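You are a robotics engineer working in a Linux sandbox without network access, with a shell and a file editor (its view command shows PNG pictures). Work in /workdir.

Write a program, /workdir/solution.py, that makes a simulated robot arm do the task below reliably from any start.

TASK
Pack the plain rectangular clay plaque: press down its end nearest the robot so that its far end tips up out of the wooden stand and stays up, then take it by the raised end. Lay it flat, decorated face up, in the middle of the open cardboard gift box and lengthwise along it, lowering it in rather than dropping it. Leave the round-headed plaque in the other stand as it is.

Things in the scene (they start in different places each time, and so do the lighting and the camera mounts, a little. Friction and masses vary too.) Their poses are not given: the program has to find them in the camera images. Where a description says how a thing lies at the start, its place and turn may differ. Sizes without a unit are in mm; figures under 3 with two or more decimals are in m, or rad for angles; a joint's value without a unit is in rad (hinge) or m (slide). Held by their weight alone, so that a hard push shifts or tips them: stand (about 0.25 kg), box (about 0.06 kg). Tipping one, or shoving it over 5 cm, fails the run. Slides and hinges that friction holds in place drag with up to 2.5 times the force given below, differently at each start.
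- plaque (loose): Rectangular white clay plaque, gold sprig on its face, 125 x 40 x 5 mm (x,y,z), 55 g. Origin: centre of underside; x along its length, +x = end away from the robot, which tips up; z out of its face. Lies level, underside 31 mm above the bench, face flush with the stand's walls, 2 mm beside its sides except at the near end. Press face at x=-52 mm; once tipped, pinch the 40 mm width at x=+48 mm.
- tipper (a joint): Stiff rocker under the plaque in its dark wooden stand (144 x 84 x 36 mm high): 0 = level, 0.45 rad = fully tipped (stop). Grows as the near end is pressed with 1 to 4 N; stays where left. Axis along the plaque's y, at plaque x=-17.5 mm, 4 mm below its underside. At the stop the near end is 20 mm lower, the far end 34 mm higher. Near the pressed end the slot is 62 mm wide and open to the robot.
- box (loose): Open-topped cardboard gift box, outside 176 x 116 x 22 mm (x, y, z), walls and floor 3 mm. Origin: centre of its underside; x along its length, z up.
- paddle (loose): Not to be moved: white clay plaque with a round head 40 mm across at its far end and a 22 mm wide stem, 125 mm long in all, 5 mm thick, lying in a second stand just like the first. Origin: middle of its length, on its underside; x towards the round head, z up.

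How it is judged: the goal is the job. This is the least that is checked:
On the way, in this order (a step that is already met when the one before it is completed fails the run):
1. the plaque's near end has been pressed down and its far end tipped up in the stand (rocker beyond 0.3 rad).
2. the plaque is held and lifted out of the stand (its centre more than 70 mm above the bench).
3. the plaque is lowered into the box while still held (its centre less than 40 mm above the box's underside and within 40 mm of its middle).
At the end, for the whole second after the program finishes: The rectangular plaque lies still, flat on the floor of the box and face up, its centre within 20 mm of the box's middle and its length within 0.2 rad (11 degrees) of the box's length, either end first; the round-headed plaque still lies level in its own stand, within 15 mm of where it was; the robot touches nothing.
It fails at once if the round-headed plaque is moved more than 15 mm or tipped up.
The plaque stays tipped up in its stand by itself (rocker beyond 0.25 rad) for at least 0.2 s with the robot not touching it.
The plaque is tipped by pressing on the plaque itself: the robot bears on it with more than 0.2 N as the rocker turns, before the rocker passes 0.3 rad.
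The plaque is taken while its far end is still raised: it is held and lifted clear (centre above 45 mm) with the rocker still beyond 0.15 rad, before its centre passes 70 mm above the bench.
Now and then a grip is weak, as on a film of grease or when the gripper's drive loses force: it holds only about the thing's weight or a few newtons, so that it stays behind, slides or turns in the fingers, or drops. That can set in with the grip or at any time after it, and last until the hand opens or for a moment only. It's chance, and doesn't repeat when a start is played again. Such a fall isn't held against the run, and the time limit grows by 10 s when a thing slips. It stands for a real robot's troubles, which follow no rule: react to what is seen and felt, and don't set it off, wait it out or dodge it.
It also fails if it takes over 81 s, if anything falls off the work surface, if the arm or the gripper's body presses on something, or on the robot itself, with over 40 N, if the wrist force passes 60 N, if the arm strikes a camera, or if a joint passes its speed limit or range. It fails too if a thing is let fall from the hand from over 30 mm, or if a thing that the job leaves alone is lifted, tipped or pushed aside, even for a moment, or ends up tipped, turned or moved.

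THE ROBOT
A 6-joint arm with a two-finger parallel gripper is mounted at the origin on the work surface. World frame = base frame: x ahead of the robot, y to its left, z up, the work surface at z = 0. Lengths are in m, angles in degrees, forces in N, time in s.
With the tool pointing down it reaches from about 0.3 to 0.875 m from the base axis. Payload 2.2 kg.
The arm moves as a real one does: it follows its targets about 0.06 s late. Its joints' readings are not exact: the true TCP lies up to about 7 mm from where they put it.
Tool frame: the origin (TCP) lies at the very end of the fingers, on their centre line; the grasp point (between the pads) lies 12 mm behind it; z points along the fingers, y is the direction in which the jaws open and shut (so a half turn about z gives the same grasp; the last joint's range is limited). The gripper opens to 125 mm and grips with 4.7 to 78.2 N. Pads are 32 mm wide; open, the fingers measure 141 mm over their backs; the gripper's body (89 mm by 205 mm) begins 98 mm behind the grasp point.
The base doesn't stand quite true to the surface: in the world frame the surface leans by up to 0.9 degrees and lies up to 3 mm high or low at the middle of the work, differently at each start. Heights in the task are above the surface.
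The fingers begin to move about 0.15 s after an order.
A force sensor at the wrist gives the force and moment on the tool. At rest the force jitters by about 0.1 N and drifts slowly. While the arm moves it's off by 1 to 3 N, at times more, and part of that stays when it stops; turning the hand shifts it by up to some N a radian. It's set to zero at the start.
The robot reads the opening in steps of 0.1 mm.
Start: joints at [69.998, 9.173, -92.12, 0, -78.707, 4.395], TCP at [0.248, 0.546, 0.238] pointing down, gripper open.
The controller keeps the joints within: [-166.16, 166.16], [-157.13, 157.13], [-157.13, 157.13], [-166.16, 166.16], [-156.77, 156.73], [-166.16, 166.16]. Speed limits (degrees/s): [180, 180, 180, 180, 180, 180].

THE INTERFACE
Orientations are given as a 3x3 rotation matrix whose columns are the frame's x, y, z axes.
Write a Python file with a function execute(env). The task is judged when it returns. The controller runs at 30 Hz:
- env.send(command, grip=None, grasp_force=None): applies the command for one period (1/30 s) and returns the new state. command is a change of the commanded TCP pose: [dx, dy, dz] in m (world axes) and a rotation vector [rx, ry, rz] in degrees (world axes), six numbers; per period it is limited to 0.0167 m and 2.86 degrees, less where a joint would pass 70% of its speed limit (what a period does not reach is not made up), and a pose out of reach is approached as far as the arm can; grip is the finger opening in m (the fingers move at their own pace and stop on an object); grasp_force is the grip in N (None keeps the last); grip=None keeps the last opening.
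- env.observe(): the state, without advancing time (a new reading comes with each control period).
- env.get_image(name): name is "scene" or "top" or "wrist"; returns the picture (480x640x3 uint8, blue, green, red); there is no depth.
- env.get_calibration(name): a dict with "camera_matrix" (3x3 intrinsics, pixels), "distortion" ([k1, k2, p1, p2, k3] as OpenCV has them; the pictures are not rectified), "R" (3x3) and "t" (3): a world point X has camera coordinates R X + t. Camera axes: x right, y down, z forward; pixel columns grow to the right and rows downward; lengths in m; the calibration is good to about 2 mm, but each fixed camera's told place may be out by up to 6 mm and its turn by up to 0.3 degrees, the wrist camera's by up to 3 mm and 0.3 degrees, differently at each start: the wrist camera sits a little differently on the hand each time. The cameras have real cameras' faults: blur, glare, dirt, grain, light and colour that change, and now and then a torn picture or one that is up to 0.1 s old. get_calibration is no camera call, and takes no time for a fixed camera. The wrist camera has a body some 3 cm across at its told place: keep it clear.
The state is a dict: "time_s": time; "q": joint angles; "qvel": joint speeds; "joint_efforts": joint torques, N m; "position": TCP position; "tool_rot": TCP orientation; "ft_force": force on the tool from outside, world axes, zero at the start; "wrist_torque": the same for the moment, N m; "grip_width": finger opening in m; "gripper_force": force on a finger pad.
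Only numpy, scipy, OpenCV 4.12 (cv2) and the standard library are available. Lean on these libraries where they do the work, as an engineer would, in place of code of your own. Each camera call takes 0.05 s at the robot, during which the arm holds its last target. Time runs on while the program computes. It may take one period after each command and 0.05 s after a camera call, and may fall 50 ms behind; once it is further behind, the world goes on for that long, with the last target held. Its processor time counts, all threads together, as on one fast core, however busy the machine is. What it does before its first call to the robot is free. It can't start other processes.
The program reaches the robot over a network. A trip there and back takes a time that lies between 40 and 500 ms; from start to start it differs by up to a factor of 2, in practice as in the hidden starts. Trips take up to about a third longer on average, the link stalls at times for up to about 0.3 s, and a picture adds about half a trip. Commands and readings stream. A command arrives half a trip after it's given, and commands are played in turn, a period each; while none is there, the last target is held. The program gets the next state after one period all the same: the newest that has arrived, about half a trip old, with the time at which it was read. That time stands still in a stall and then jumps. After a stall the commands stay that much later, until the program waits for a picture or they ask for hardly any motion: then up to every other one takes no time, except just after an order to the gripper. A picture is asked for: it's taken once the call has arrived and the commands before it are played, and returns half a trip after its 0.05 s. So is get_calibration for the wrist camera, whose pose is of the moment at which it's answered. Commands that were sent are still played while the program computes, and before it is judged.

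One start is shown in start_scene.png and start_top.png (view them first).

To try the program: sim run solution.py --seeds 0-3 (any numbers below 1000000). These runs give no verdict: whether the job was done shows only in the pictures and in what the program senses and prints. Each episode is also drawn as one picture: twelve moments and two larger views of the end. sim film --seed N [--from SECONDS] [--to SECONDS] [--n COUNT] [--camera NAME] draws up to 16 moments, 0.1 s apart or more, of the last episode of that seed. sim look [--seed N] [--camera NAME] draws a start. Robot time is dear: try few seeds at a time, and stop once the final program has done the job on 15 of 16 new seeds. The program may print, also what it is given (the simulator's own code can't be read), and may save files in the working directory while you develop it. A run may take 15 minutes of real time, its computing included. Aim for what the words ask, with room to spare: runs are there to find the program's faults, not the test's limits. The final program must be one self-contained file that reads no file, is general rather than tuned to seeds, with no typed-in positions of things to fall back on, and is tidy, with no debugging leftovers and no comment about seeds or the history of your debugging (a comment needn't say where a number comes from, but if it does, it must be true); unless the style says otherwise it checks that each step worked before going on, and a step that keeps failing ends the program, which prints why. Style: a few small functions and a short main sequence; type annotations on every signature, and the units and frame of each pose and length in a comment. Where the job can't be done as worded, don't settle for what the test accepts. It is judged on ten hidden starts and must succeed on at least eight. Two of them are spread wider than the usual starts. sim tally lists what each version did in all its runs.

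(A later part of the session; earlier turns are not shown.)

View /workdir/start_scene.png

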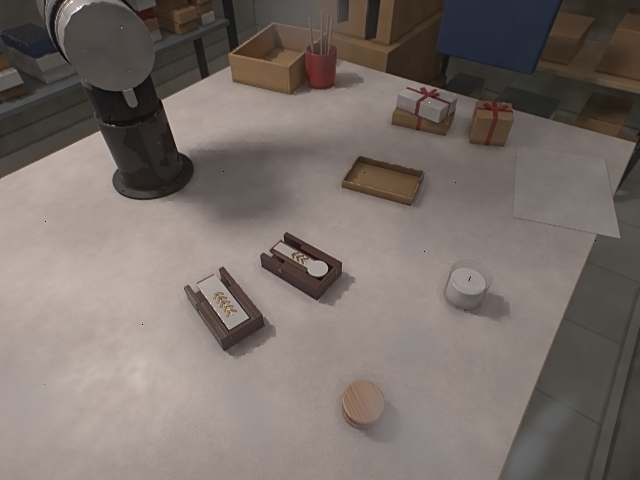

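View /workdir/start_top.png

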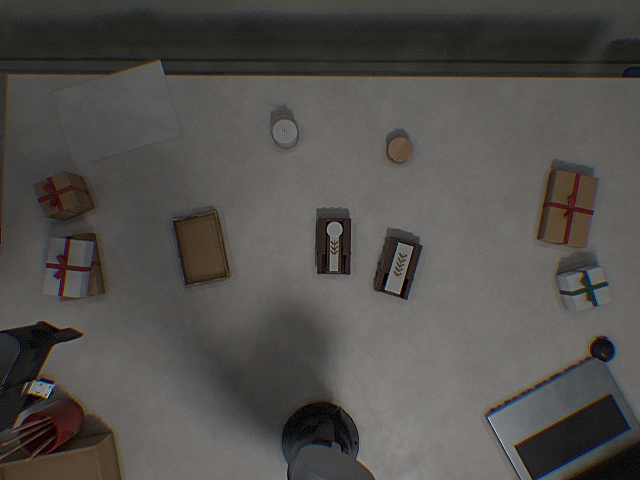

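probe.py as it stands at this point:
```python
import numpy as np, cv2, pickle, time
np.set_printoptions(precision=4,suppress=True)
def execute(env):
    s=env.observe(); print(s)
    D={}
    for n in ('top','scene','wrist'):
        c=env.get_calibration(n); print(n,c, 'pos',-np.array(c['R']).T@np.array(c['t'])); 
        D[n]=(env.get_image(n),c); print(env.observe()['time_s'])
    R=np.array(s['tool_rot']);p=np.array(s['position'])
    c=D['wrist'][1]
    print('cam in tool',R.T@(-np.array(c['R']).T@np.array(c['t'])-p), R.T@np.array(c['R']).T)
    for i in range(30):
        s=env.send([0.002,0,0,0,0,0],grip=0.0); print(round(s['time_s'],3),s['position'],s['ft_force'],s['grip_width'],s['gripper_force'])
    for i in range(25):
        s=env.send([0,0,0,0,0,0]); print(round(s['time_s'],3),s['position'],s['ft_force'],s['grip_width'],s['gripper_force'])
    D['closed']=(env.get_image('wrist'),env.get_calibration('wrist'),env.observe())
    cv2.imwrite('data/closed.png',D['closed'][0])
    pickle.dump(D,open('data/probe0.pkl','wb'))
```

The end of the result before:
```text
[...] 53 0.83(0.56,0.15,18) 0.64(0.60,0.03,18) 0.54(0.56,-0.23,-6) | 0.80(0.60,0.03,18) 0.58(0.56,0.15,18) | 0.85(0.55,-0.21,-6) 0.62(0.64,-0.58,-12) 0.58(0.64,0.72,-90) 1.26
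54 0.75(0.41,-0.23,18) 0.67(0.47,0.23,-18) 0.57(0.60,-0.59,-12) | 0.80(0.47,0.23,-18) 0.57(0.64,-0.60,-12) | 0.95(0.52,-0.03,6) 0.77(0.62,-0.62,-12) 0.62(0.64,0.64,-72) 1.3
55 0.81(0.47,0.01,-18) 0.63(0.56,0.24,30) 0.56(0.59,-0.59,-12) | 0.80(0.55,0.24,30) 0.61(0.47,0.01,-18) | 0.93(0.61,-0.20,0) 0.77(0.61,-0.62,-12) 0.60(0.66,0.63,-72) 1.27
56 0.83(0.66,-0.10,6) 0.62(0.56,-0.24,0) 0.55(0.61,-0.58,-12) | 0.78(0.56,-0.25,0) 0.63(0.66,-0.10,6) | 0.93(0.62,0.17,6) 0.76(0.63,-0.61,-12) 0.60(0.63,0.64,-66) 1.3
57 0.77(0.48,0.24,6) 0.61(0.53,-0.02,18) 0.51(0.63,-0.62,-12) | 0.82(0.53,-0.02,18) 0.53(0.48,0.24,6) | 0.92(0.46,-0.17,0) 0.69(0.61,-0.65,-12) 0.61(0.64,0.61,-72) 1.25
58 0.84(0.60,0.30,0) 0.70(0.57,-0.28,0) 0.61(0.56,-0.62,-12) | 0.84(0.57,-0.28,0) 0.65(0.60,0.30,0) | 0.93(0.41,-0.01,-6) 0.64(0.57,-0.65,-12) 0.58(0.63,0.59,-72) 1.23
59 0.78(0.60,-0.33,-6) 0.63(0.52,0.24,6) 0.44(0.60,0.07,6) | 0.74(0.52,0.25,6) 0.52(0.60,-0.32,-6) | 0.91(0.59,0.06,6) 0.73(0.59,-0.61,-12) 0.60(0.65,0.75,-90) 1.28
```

```bash
cd /workdir; cat > rec.py <<'E'
class Rec:
    """Development wrapper: logs everything the program sees and sends."""
    def __init__(s,env): s.e=env; s.log=[]; s.imgs=[]; s.cals=[]
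    def send(s,c,grip=None,grasp_force=None):
        st=s.e.send(c,grip=grip,grasp_force=grasp_force); s.log.append((np.array(c),grip,st)); return st
    def observe(s): return s.e.observe()
    def get_image(s,n):
        im=s.e.get_image(n); s.imgs.append((n,im,s.e.observe(),len(s.log))); return im
    def get_calibration(s,n):
        c=s.e.get_calibration(n); s.cals.append((n,c,s.e.observe())); return c
    def save(s,tag):
        import pickle,hashlib
        key=hashlib.md5(s.imgs[0][1].tobytes()).hexdigest()[:4]
        pickle.dump(dict(log=s.log,imgs=s.imgs,cals=s.cals),open(f'data/{tag}_{key}.pkl','wb')); print('saved',f'{tag}_{key}')
E
sed -n '1,33p' top_dev.py | grep -v '^cal=' | sed '/^def peaks/,$d' > probe.py; cat rec.py >> probe.py; cat >> probe.py <<'E'
np.set_printoptions(precision=4,suppress=True)
def best(im,pat,xs,ys,yaws):
    S,A=match(im,pat,yaws); i,j=np.unravel_index(S.argmax(),S.shape); return np.array([xs[i],ys[j]]),A[i,j],S[i,j]
def Rz(a): return Rotation.from_euler('z',a).as_matrix()
def Ry(a): return Rotation.from_euler('y',a).as_matrix()
DOWN=np.diag([1.,-1,-1])
class Arm:
    def __init__(s,env): s.env=env; s.sync()
    def sync(s): st=s.env.observe(); s.p=np.array(st['position']); s.R=np.array(st['tool_rot'])
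    def step(s,p,R,grip=None,f=None):
        st=s.env.send(np.r_[p-s.p,Rotation.from_matrix(R@s.R.T).as_rotvec(degrees=True)],grip=grip,grasp_force=f); s.p=p;s.R=R; return st
    def move(s,p,R,v=0.25,grip=None,lin=False):
        p0,R0=s.p,s.R; w=Rotation.from_matrix(R@R0.T).as_rotvec()
        n=int(30*max(np.linalg.norm(p-p0)/v,np.linalg.norm(w)/0.75,0.5))
        for i in range(1,n+1):
            u=i/n; u=u if lin else (1-np.cos(np.pi*u))/2
            s.step(p0+u*(p-p0),Rotation.from_rotvec(u*w).as_matrix()@R0,grip)
    def wait(s,t,grip=None):
        for _ in range(int(t*30)): s.step(s.p,s.R,grip)
def execute(env):
    env=Rec(env)
    try: run(env)
    finally: env.save('p1')
def logim(img): return np.log(cv2.GaussianBlur(img.astype(np.float32),(0,0),0.7)+8)
def run(env):
    L=logim(env.get_image('top')); cal=env.get_calibration('top'); env.get_calibration('wrist'); env.get_image('wrist')
    P,xs,ys=plan(L,cal,0.036,.3,.8,-.5,.5); pq,pa,sc=best(P.mean(-1)-4,plaque,xs,ys,np.radians(np.arange(-66,67,6)))
    P,xs,ys=plan(L,cal,0.02,.3,.8,-.5,.5); bq,ba,sc=best(P[...,2]-P[...,0],box,xs,ys,np.radians(np.arange(-30,31,6)))
    print(pq,pa,bq,ba)
    a=Arm(env)
    def look():
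        a.wait(0.7); im=env.get_image('wrist'); c=env.get_calibration('wrist'); st=env.observe()
        R=np.array(st['tool_rot']); print(round(st['time_s'],2),'err',st['position']-a.p,Rotation.from_matrix(R@a.R.T).as_rotvec(degrees=True),'cam',R.T@(-c['R'].T@c['t']-st['position'])); return im,c
    a.move(np.r_[bq,0.14]+Rz(ba)@[-.02,0,0],Rz(ba)@DOWN); look(); a.sync(); look()
    a.move(np.r_[pq,0.10]+Rz(pa)@[-.02,0,0],Rz(pa)@DOWN); im,c=look()
    P,xs,ys=plan(logim(im),c,0.036,pq[0]-.15,pq[0]+.15,pq[1]-.15,pq[1]+.15); pq,pa,sc=best(P.mean(-1)-4,plaque,xs,ys,pa+np.radians(np.arange(-6,7,1)))
    print(pq,pa,sc)
    a.move(np.r_[pq,0.06]+Rz(pa)@[-.02,0,0],Rz(pa)@DOWN); look()
    a.move(np.r_[pq,0.05]+Rz(pa)@[-.064,0,0],Rz(pa)@DOWN,grip=0.0); a.wait(.5); look()
    f0=env.observe()['ft_force'][2]
    for i in range(250):
        st=a.step(a.p-[0,0,0.006/30],a.R)
        if st['ft_force'][2]-f0>12: break
    look(); env.get_image('scene')
    a.move(a.p+[0,0,0.07],a.R,v=0.08)
    a.move(np.r_[pq,0.11]+Rz(pa)@[-.0,0,0],Rz(pa)@Ry(-0.45)@DOWN,grip=0.08); look(); env.get_image('scene')
    a.move(np.r_[pq,0.085]+Rz(pa)@[.027,0,0],Rz(pa)@Ry(-0.45)@DOWN,grip=0.08); look()
E
sim run probe.py --seeds 1
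```

```text
seed 1: ran (26.13 s, 0.34 s of it while the program computed)
  peaks (forces smoothed over 0.04 s; joint_speed as a share of its limit): {'wrist_N': 17.27, 'joint_speed': 0.45}
  printed:
    [ 0.57 -0.2 ] 0.7330382858376184 [0.414 0.268] 0.0
    3.73 err [0.0027 0.0045 0.0056] [-0.1046 -0.5889  0.0205] cam [ 0.0812 -0.0004 -0.2055]
    4.92 err [0.0001 0.0001 0.    ] [ 0.015  -0.0177  0.0002] cam [ 0.0812 -0.0004 -0.2055]
    8.17 err [-0.0001  0.0001 -0.0001] [0.0179 0.016  0.0003] cam [ 0.0812 -0.0004 -0.2055]
    [ 0.57  -0.206] 0.6981317007977318 0.8006087523114117
    9.9 err [-0.0001  0.0001 -0.0002] [ 0.0119  0.0068 -0.0016] cam [ 0.0812 -0.0004 -0.2055]
    12.14 err [0.0002 0.0001 0.    ] [ 0.0077 -0.0263  0.0012] cam [ 0.0812 -0.0004 -0.2055]
    19.58 err [ 0.0014 -0.0012  0.0028] [-0.1082 -0.0877  0.0563] cam [ 0.0812 -0.0004 -0.2055]
    22.62 err [0.0001 0.0001 0.    ] [0.007 0.    0.017] cam [ 0.0812 -0.0004 -0.2055]
    24.72 err [ 0.0003 -0.0001  0.0001] [ 0.0011 -0.0249 -0.0112] cam [ 0.0812 -0.0004 -0.2055]
    saved p1_2f20
seed 1 drawn, picture: /workdir/pics/film_2_1.png
1 run
```

```bash
cd /workdir; python3 -c "
import pickle,cv2,numpy as np
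np.set_printoptions(precision=4,suppress=True,linewidth=150)
D=pickle.load(open('data/p1_2f20.pkl','rb'))
ims=[i[1] for i in D['imgs']]
print([(i[0],i[3]) for i in D['imgs']])
sel=[ims[k] for k in (2,4,5,6,7,8,9,10,11)]
cv2.imwrite('m0.png',np.vstack([np.hstack(sel[3*r:3*r+3]) for r in range(3)]))
a,b=D['imgs'][6][3],D['imgs'][7][3]
z=D['imgs'][6][2]['position'][2]
for k,(c,g,s) in enumerate(D['log'][a:b]):
  z+=c[2]
  if k%3==0: print(round(s['time_s'],2),round(z,4),s['position'],s['ft_force'],s['wrist_torque'])
"; python3 -c "import matplotlib"
```

View /workdir/m0.png

```text
[('top', 0), ('wrist', 0), ('wrist', 66), ('wrist', 87), ('wrist', 169), ('wrist', 205), ('wrist', 256), ('wrist', 464), ('scene', 464), ('wrist', 529), ('scene', 529), ('wrist', 565)]
12.18 0.0498 [ 0.5212 -0.2471  0.05  ] [-0.1506 -0.191   0.0186] [-0.0063 -0.0047 -0.0051]
12.28 0.0492 [ 0.5212 -0.2471  0.05  ] [-0.0433 -0.2029 -0.0169] [-0.0091 -0.003   0.0069]
12.38 0.0486 [ 0.5212 -0.2471  0.05  ] [-0.0951 -0.1986  0.0293] [-0.0153 -0.0036  0.0078]
12.43 0.048 [ 0.5212 -0.2471  0.0499] [ 0.0297 -0.2544  0.2596] [-0.0198 -0.0258 -0.0056]
12.57 0.0474 [ 0.5208 -0.2469  0.0491] [-0.0551 -0.0952  0.225 ] [ 0.002  -0.014   0.0028]
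12.67 0.0468 [ 0.5211 -0.247   0.0487] [-0.0995 -0.0551  0.3178] [-0.0074 -0.0062  0.0041]
12.77 0.0462 [ 0.5214 -0.2472  0.0483] [-0.3729 -0.1659  0.4013] [-0.0149  0.0075  0.0027]
12.87 0.0456 [ 0.5218 -0.2473  0.0478] [-0.0845 -0.0847  0.1188] [-0.0052  0.0011 -0.0025]
12.97 0.045 [ 0.5219 -0.2474  0.0473] [ 0.0528 -0.0673  0.399 ] [-0.0043 -0.0152  0.004 ]
13.07 0.0444 [ 0.5215 -0.2472  0.0465] [-0.1479 -0.083   0.2538] [-0.0029  0.0102 -0.0043]
13.18 0.0438 [ 0.5213 -0.2471  0.0456] [-0.1511  0.0304  0.253 ] [0.0093 0.0098 0.0021]
13.28 0.0432 [ 0.5212 -0.2471  0.045 ] [-0.0739 -0.0103  0.1957] [0.0034 0.0015 0.0128]
13.38 0.0426 [ 0.5211 -0.2471  0.0443] [-0.0556  0.0762  0.293 ] [ 0.0027 -0.0006 -0.0163]
13.47 0.042 [ 0.5211 -0.247   0.0437] [-0.055  -0.1781  0.3853] [ 0.0135 -0.0053  0.0169]
13.53 0.0414 [ 0.5211 -0.247   0.0434] [-0.0426 -0.0468  0.1076] [-0.0019  0.001  -0.0012]
13.68 0.0408 [ 0.5211 -0.247   0.0425] [-0.0544 -0.1686  0.2293] [ 0.0155 -0.0043 -0.0014]
13.78 0.0402 [ 0.5211 -0.247   0.0419] [ 0.0054 -0.0449  0.1418] [-0.0019 -0.0193 -0.0198]
13.88 0.0396 [ 0.5211 -0.247   0.0413] [ 0.0504 -0.1213  0.1864] [ 0.0085 -0.0069 -0.0079]
13.97 0.039 [ 0.5211 -0.247   0.0407] [ 0.0073 -0.0791  0.1612] [-0.0046 -0.009   0.0022]
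14.07 0.0384 [ 0.5211 -0.247   0.0401] [-0.0484  0.0293  0.2015] [-0.0087 -0.0105  0.0037]
14.15 0.0378 [ 0.5211 -0.247   0.0396] [ 0.055  -0.0617  0.2137] [-0.0028 -0.0056  0.0062]
14.28 0.0372 [ 0.5211 -0.247   0.0389] [-0.1114 -0.0226  0.2706] [-0.007  -0.0039 -0.003 ]
14.38 0.0366 [ 0.5211 -0.247   0.0383] [-0.2332 -0.0427  0.3285] [-0.0137  0.0121 -0.0137]
14.44 0.036 [ 0.5211 -0.247   0.0379] [-0.2703 -0.0145 -0.0439] [-0.0083 -0.0098 -0.0079]
14.57 0.0354 [ 0.5211 -0.247   0.0371] [-0.202   0.0872  0.1352] [ 0.0056  0.0009 -0.0029]
14.68 0.0348 [ 0.5211 -0.247   0.0365] [-0.0029 -0.0332  0.0556] [-0.0008  0.0029 -0.0032]
14.72 0.0342 [ 0.5211 -0.247   0.0362] [-0.1479 -0.066   0.1766] [0.0037 0.0074 0.0093]
14.87 0.0336 [ 0.5211 -0.247   0.0353] [-0.1678 -0.102   0.2248] [-0.0008 -0.0107  0.0041]
14.97 0.033 [ 0.5211 -0.247   0.0347] [-0.1658 -0.0977  0.2489] [-0.0027 -0.0071  0.0045]
15.07 0.0324 [ 0.5211 -0.247   0.0341] [-0.0208 -0.0722  0.2397] [-0.0132 -0.0006 -0.0004]
15.17 0.0318 [ 0.5211 -0.247   0.0335] [-0.2094 -0.2023  0.2164] [ 0.0029 -0.0046  0.0023]
15.25 0.0312 [ 0.5211 -0.247   0.033 ] [-0.1149 -0.0862  0.0387] [-0.0033 -0.011  -0.0006]
15.37 0.0306 [ 0.521  -0.2471  0.0323] [ 0.0128 -0.2833  0.2284] [ 0.0056 -0.0016  0.0022]
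15.47 0.03 [ 0.5212 -0.2472  0.0321] [-0.6446  0.1035  2.682 ] [0.0945 0.143  0.0043]
15.53 0.0294 [ 0.5212 -0.2473  0.0318] [-0.8794  0.0294  2.7045] [0.065  0.1874 0.0194]
15.68 0.0288 [ 0.5211 -0.2474  0.0308] [-1.0831 -0.5361  3.0291] [-0.084   0.1887 -0.0046]
15.75 0.0282 [ 0.5211 -0.2474  0.0303] [-1.0753 -0.5247  2.8826] [-0.1201  0.2003  0.0012]
15.88 0.0276 [ 0.5211 -0.2475  0.0295] [-1.1074 -0.8606  3.1071] [-0.1429  0.2039  0.0102]
15.97 0.027 [ 0.521  -0.2475  0.0288] [-1.0944 -0.9819  3.1653] [-0.1848  0.2222  0.0044]
16.05 0.0264 [ 0.521  -0.2475  0.0284] [-1.2007 -1.0074  3.1117] [-0.2101  0.219   0.0011]
16.18 0.0258 [ 0.5209 -0.2475  0.0276] [-1.3004 -1.0322  3.22  ] [-0.2156  0.2231  0.0011]
16.27 0.0252 [ 0.5209 -0.2475  0.027 ] [-1.2651 -0.9757  3.1021] [-0.2381  0.2545 -0.0049]
16.38 0.0246 [ 0.5209 -0.2475  0.0263] [-1.2662 -1.2059  3.3298] [-0.2281  0.2675  0.0001]
16.46 0.024 [ 0.5209 -0.2474  0.0258] [-1.1238 -1.0262  3.0001] [-0.198   0.2236 -0.0151]
16.57 0.0234 [ 0.521  -0.2473  0.0251] [-1.047  -0.9323  3.0313] [-0.2103  0.2171 -0.0089]
16.68 0.0228 [ 0.521  -0.2473  0.0245] [-1.2749 -1.1357  3.0848] [-0.2368  0.2271 -0.0117]
16.75 0.0222 [ 0.5209 -0.2473  0.0241] [-1.4014 -1.1363  3.1946] [-0.2475  0.2512  0.0075]
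16.86 0.0216 [ 0.521  -0.2472  0.0234] [-1.064  -0.9848  2.9478] [-0.2011  0.2087 -0.0193]
16.96 0.021 [ 0.521  -0.2472  0.0228] [-1.0355 -1.1053  3.0747] [-0.2167  0.2298  0.0012]
17.07 0.0204 [ 0.521  -0.2472  0.0221] [-1.2443 -1.063   2.8552] [-0.2169  0.225  -0.0059]
17.18 0.0198 [ 0.521  -0.2472  0.0215] [-0.9986 -0.8538  2.8457] [-0.1975  0.208  -0.0011]
17.27 0.0192 [ 0.521  -0.2471  0.0209] [-1.0432 -1.003   2.8147] [-0.2017  0.205  -0.0129]
17.37 0.0186 [ 0.521  -0.2471  0.0203] [-0.892  -0.9831  2.6593] [-0.1626  0.202  -0.0031]
17.46 0.018 [ 0.521  -0.2471  0.0198] [-0.9494 -1.0737  2.9263] [-0.2241  0.205   0.0139]
17.52 0.0174 [ 0.5211 -0.2471  0.0195] [-0.8984 -1.1009  2.7539] [-0.2538  0.2175 -0.0039]
17.68 0.0168 [ 0.5211 -0.247   0.0185] [-1.0347 -0.9356  2.8008] [-0.1873  0.1727 -0.0086]
17.74 0.0162 [ 0.5211 -0.247   0.0181] [-0.8189 -0.5263  2.6791] [-0.1564  0.1375  0.003 ]
17.86 0.0156 [ 0.5212 -0.2469  0.0175] [-0.4668 -0.4236  2.9063] [-0.0943  0.1241 -0.0047]
17.95 0.015 [ 0.5212 -0.2469  0.0169] [-0.6468 -0.4268  2.9318] [-0.0972  0.0863 -0.0055]
18.07 0.0144 [ 0.5212 -0.2471  0.0166] [-1.5784 -0.3976  6.3868] [-0.077   0.3297  0.0066]
18.18 0.0138 [ 0.5212 -0.2473  0.0164] [-2.3346 -0.8634  8.4346] [-0.1164  0.4995  0.0023]
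18.27 0.0132 [ 0.5213 -0.2473  0.0162] [-2.946  -0.7722 10.5758] [-0.094   0.6431  0.0198]
18.36 0.0126 [ 0.5213 -0.2475  0.0161] [-3.6705 -0.9495 12.6469] [-0.1174  0.778   0.0255]
18.47 0.0126 [ 0.5214 -0.2476  0.0159] [-4.4878 -1.1825 15.1541] [-0.1396  0.9423  0.0361]
18.56 0.0126 [ 0.5221 -0.248   0.0157] [-3.5615 -1.7466 14.9109] [-0.2613  0.7188  0.0441]
18.65 0.0126 [ 0.5224 -0.2482  0.0154] [-4.0531 -1.8496 16.6462] [-0.3328  0.8161  0.0129]
18.77 0.0126 [ 0.5223 -0.2483  0.0154] [-4.0058 -1.8431 16.8289] [-0.3553  0.8342  0.0216]
18.87 0.0126 [ 0.5223 -0.2483  0.0154] [-4.0113 -2.0417 16.7954] [-0.3585  0.8515  0.0305]
18.98 0.0126 [ 0.5223 -0.2483  0.0154] [-4.0906 -2.0018 16.8245] [-0.3415  0.838   0.0374]
19.07 0.0126 [ 0.5223 -0.2483  0.0154] [-4.0125 -2.0208 16.804 ] [-0.3484  0.8344  0.0365]
Traceback (most recent call last):
  File "<string>", line 1, in <module>
    import matplotlib
ModuleNotFoundError: No module named 'matplotlib'
```

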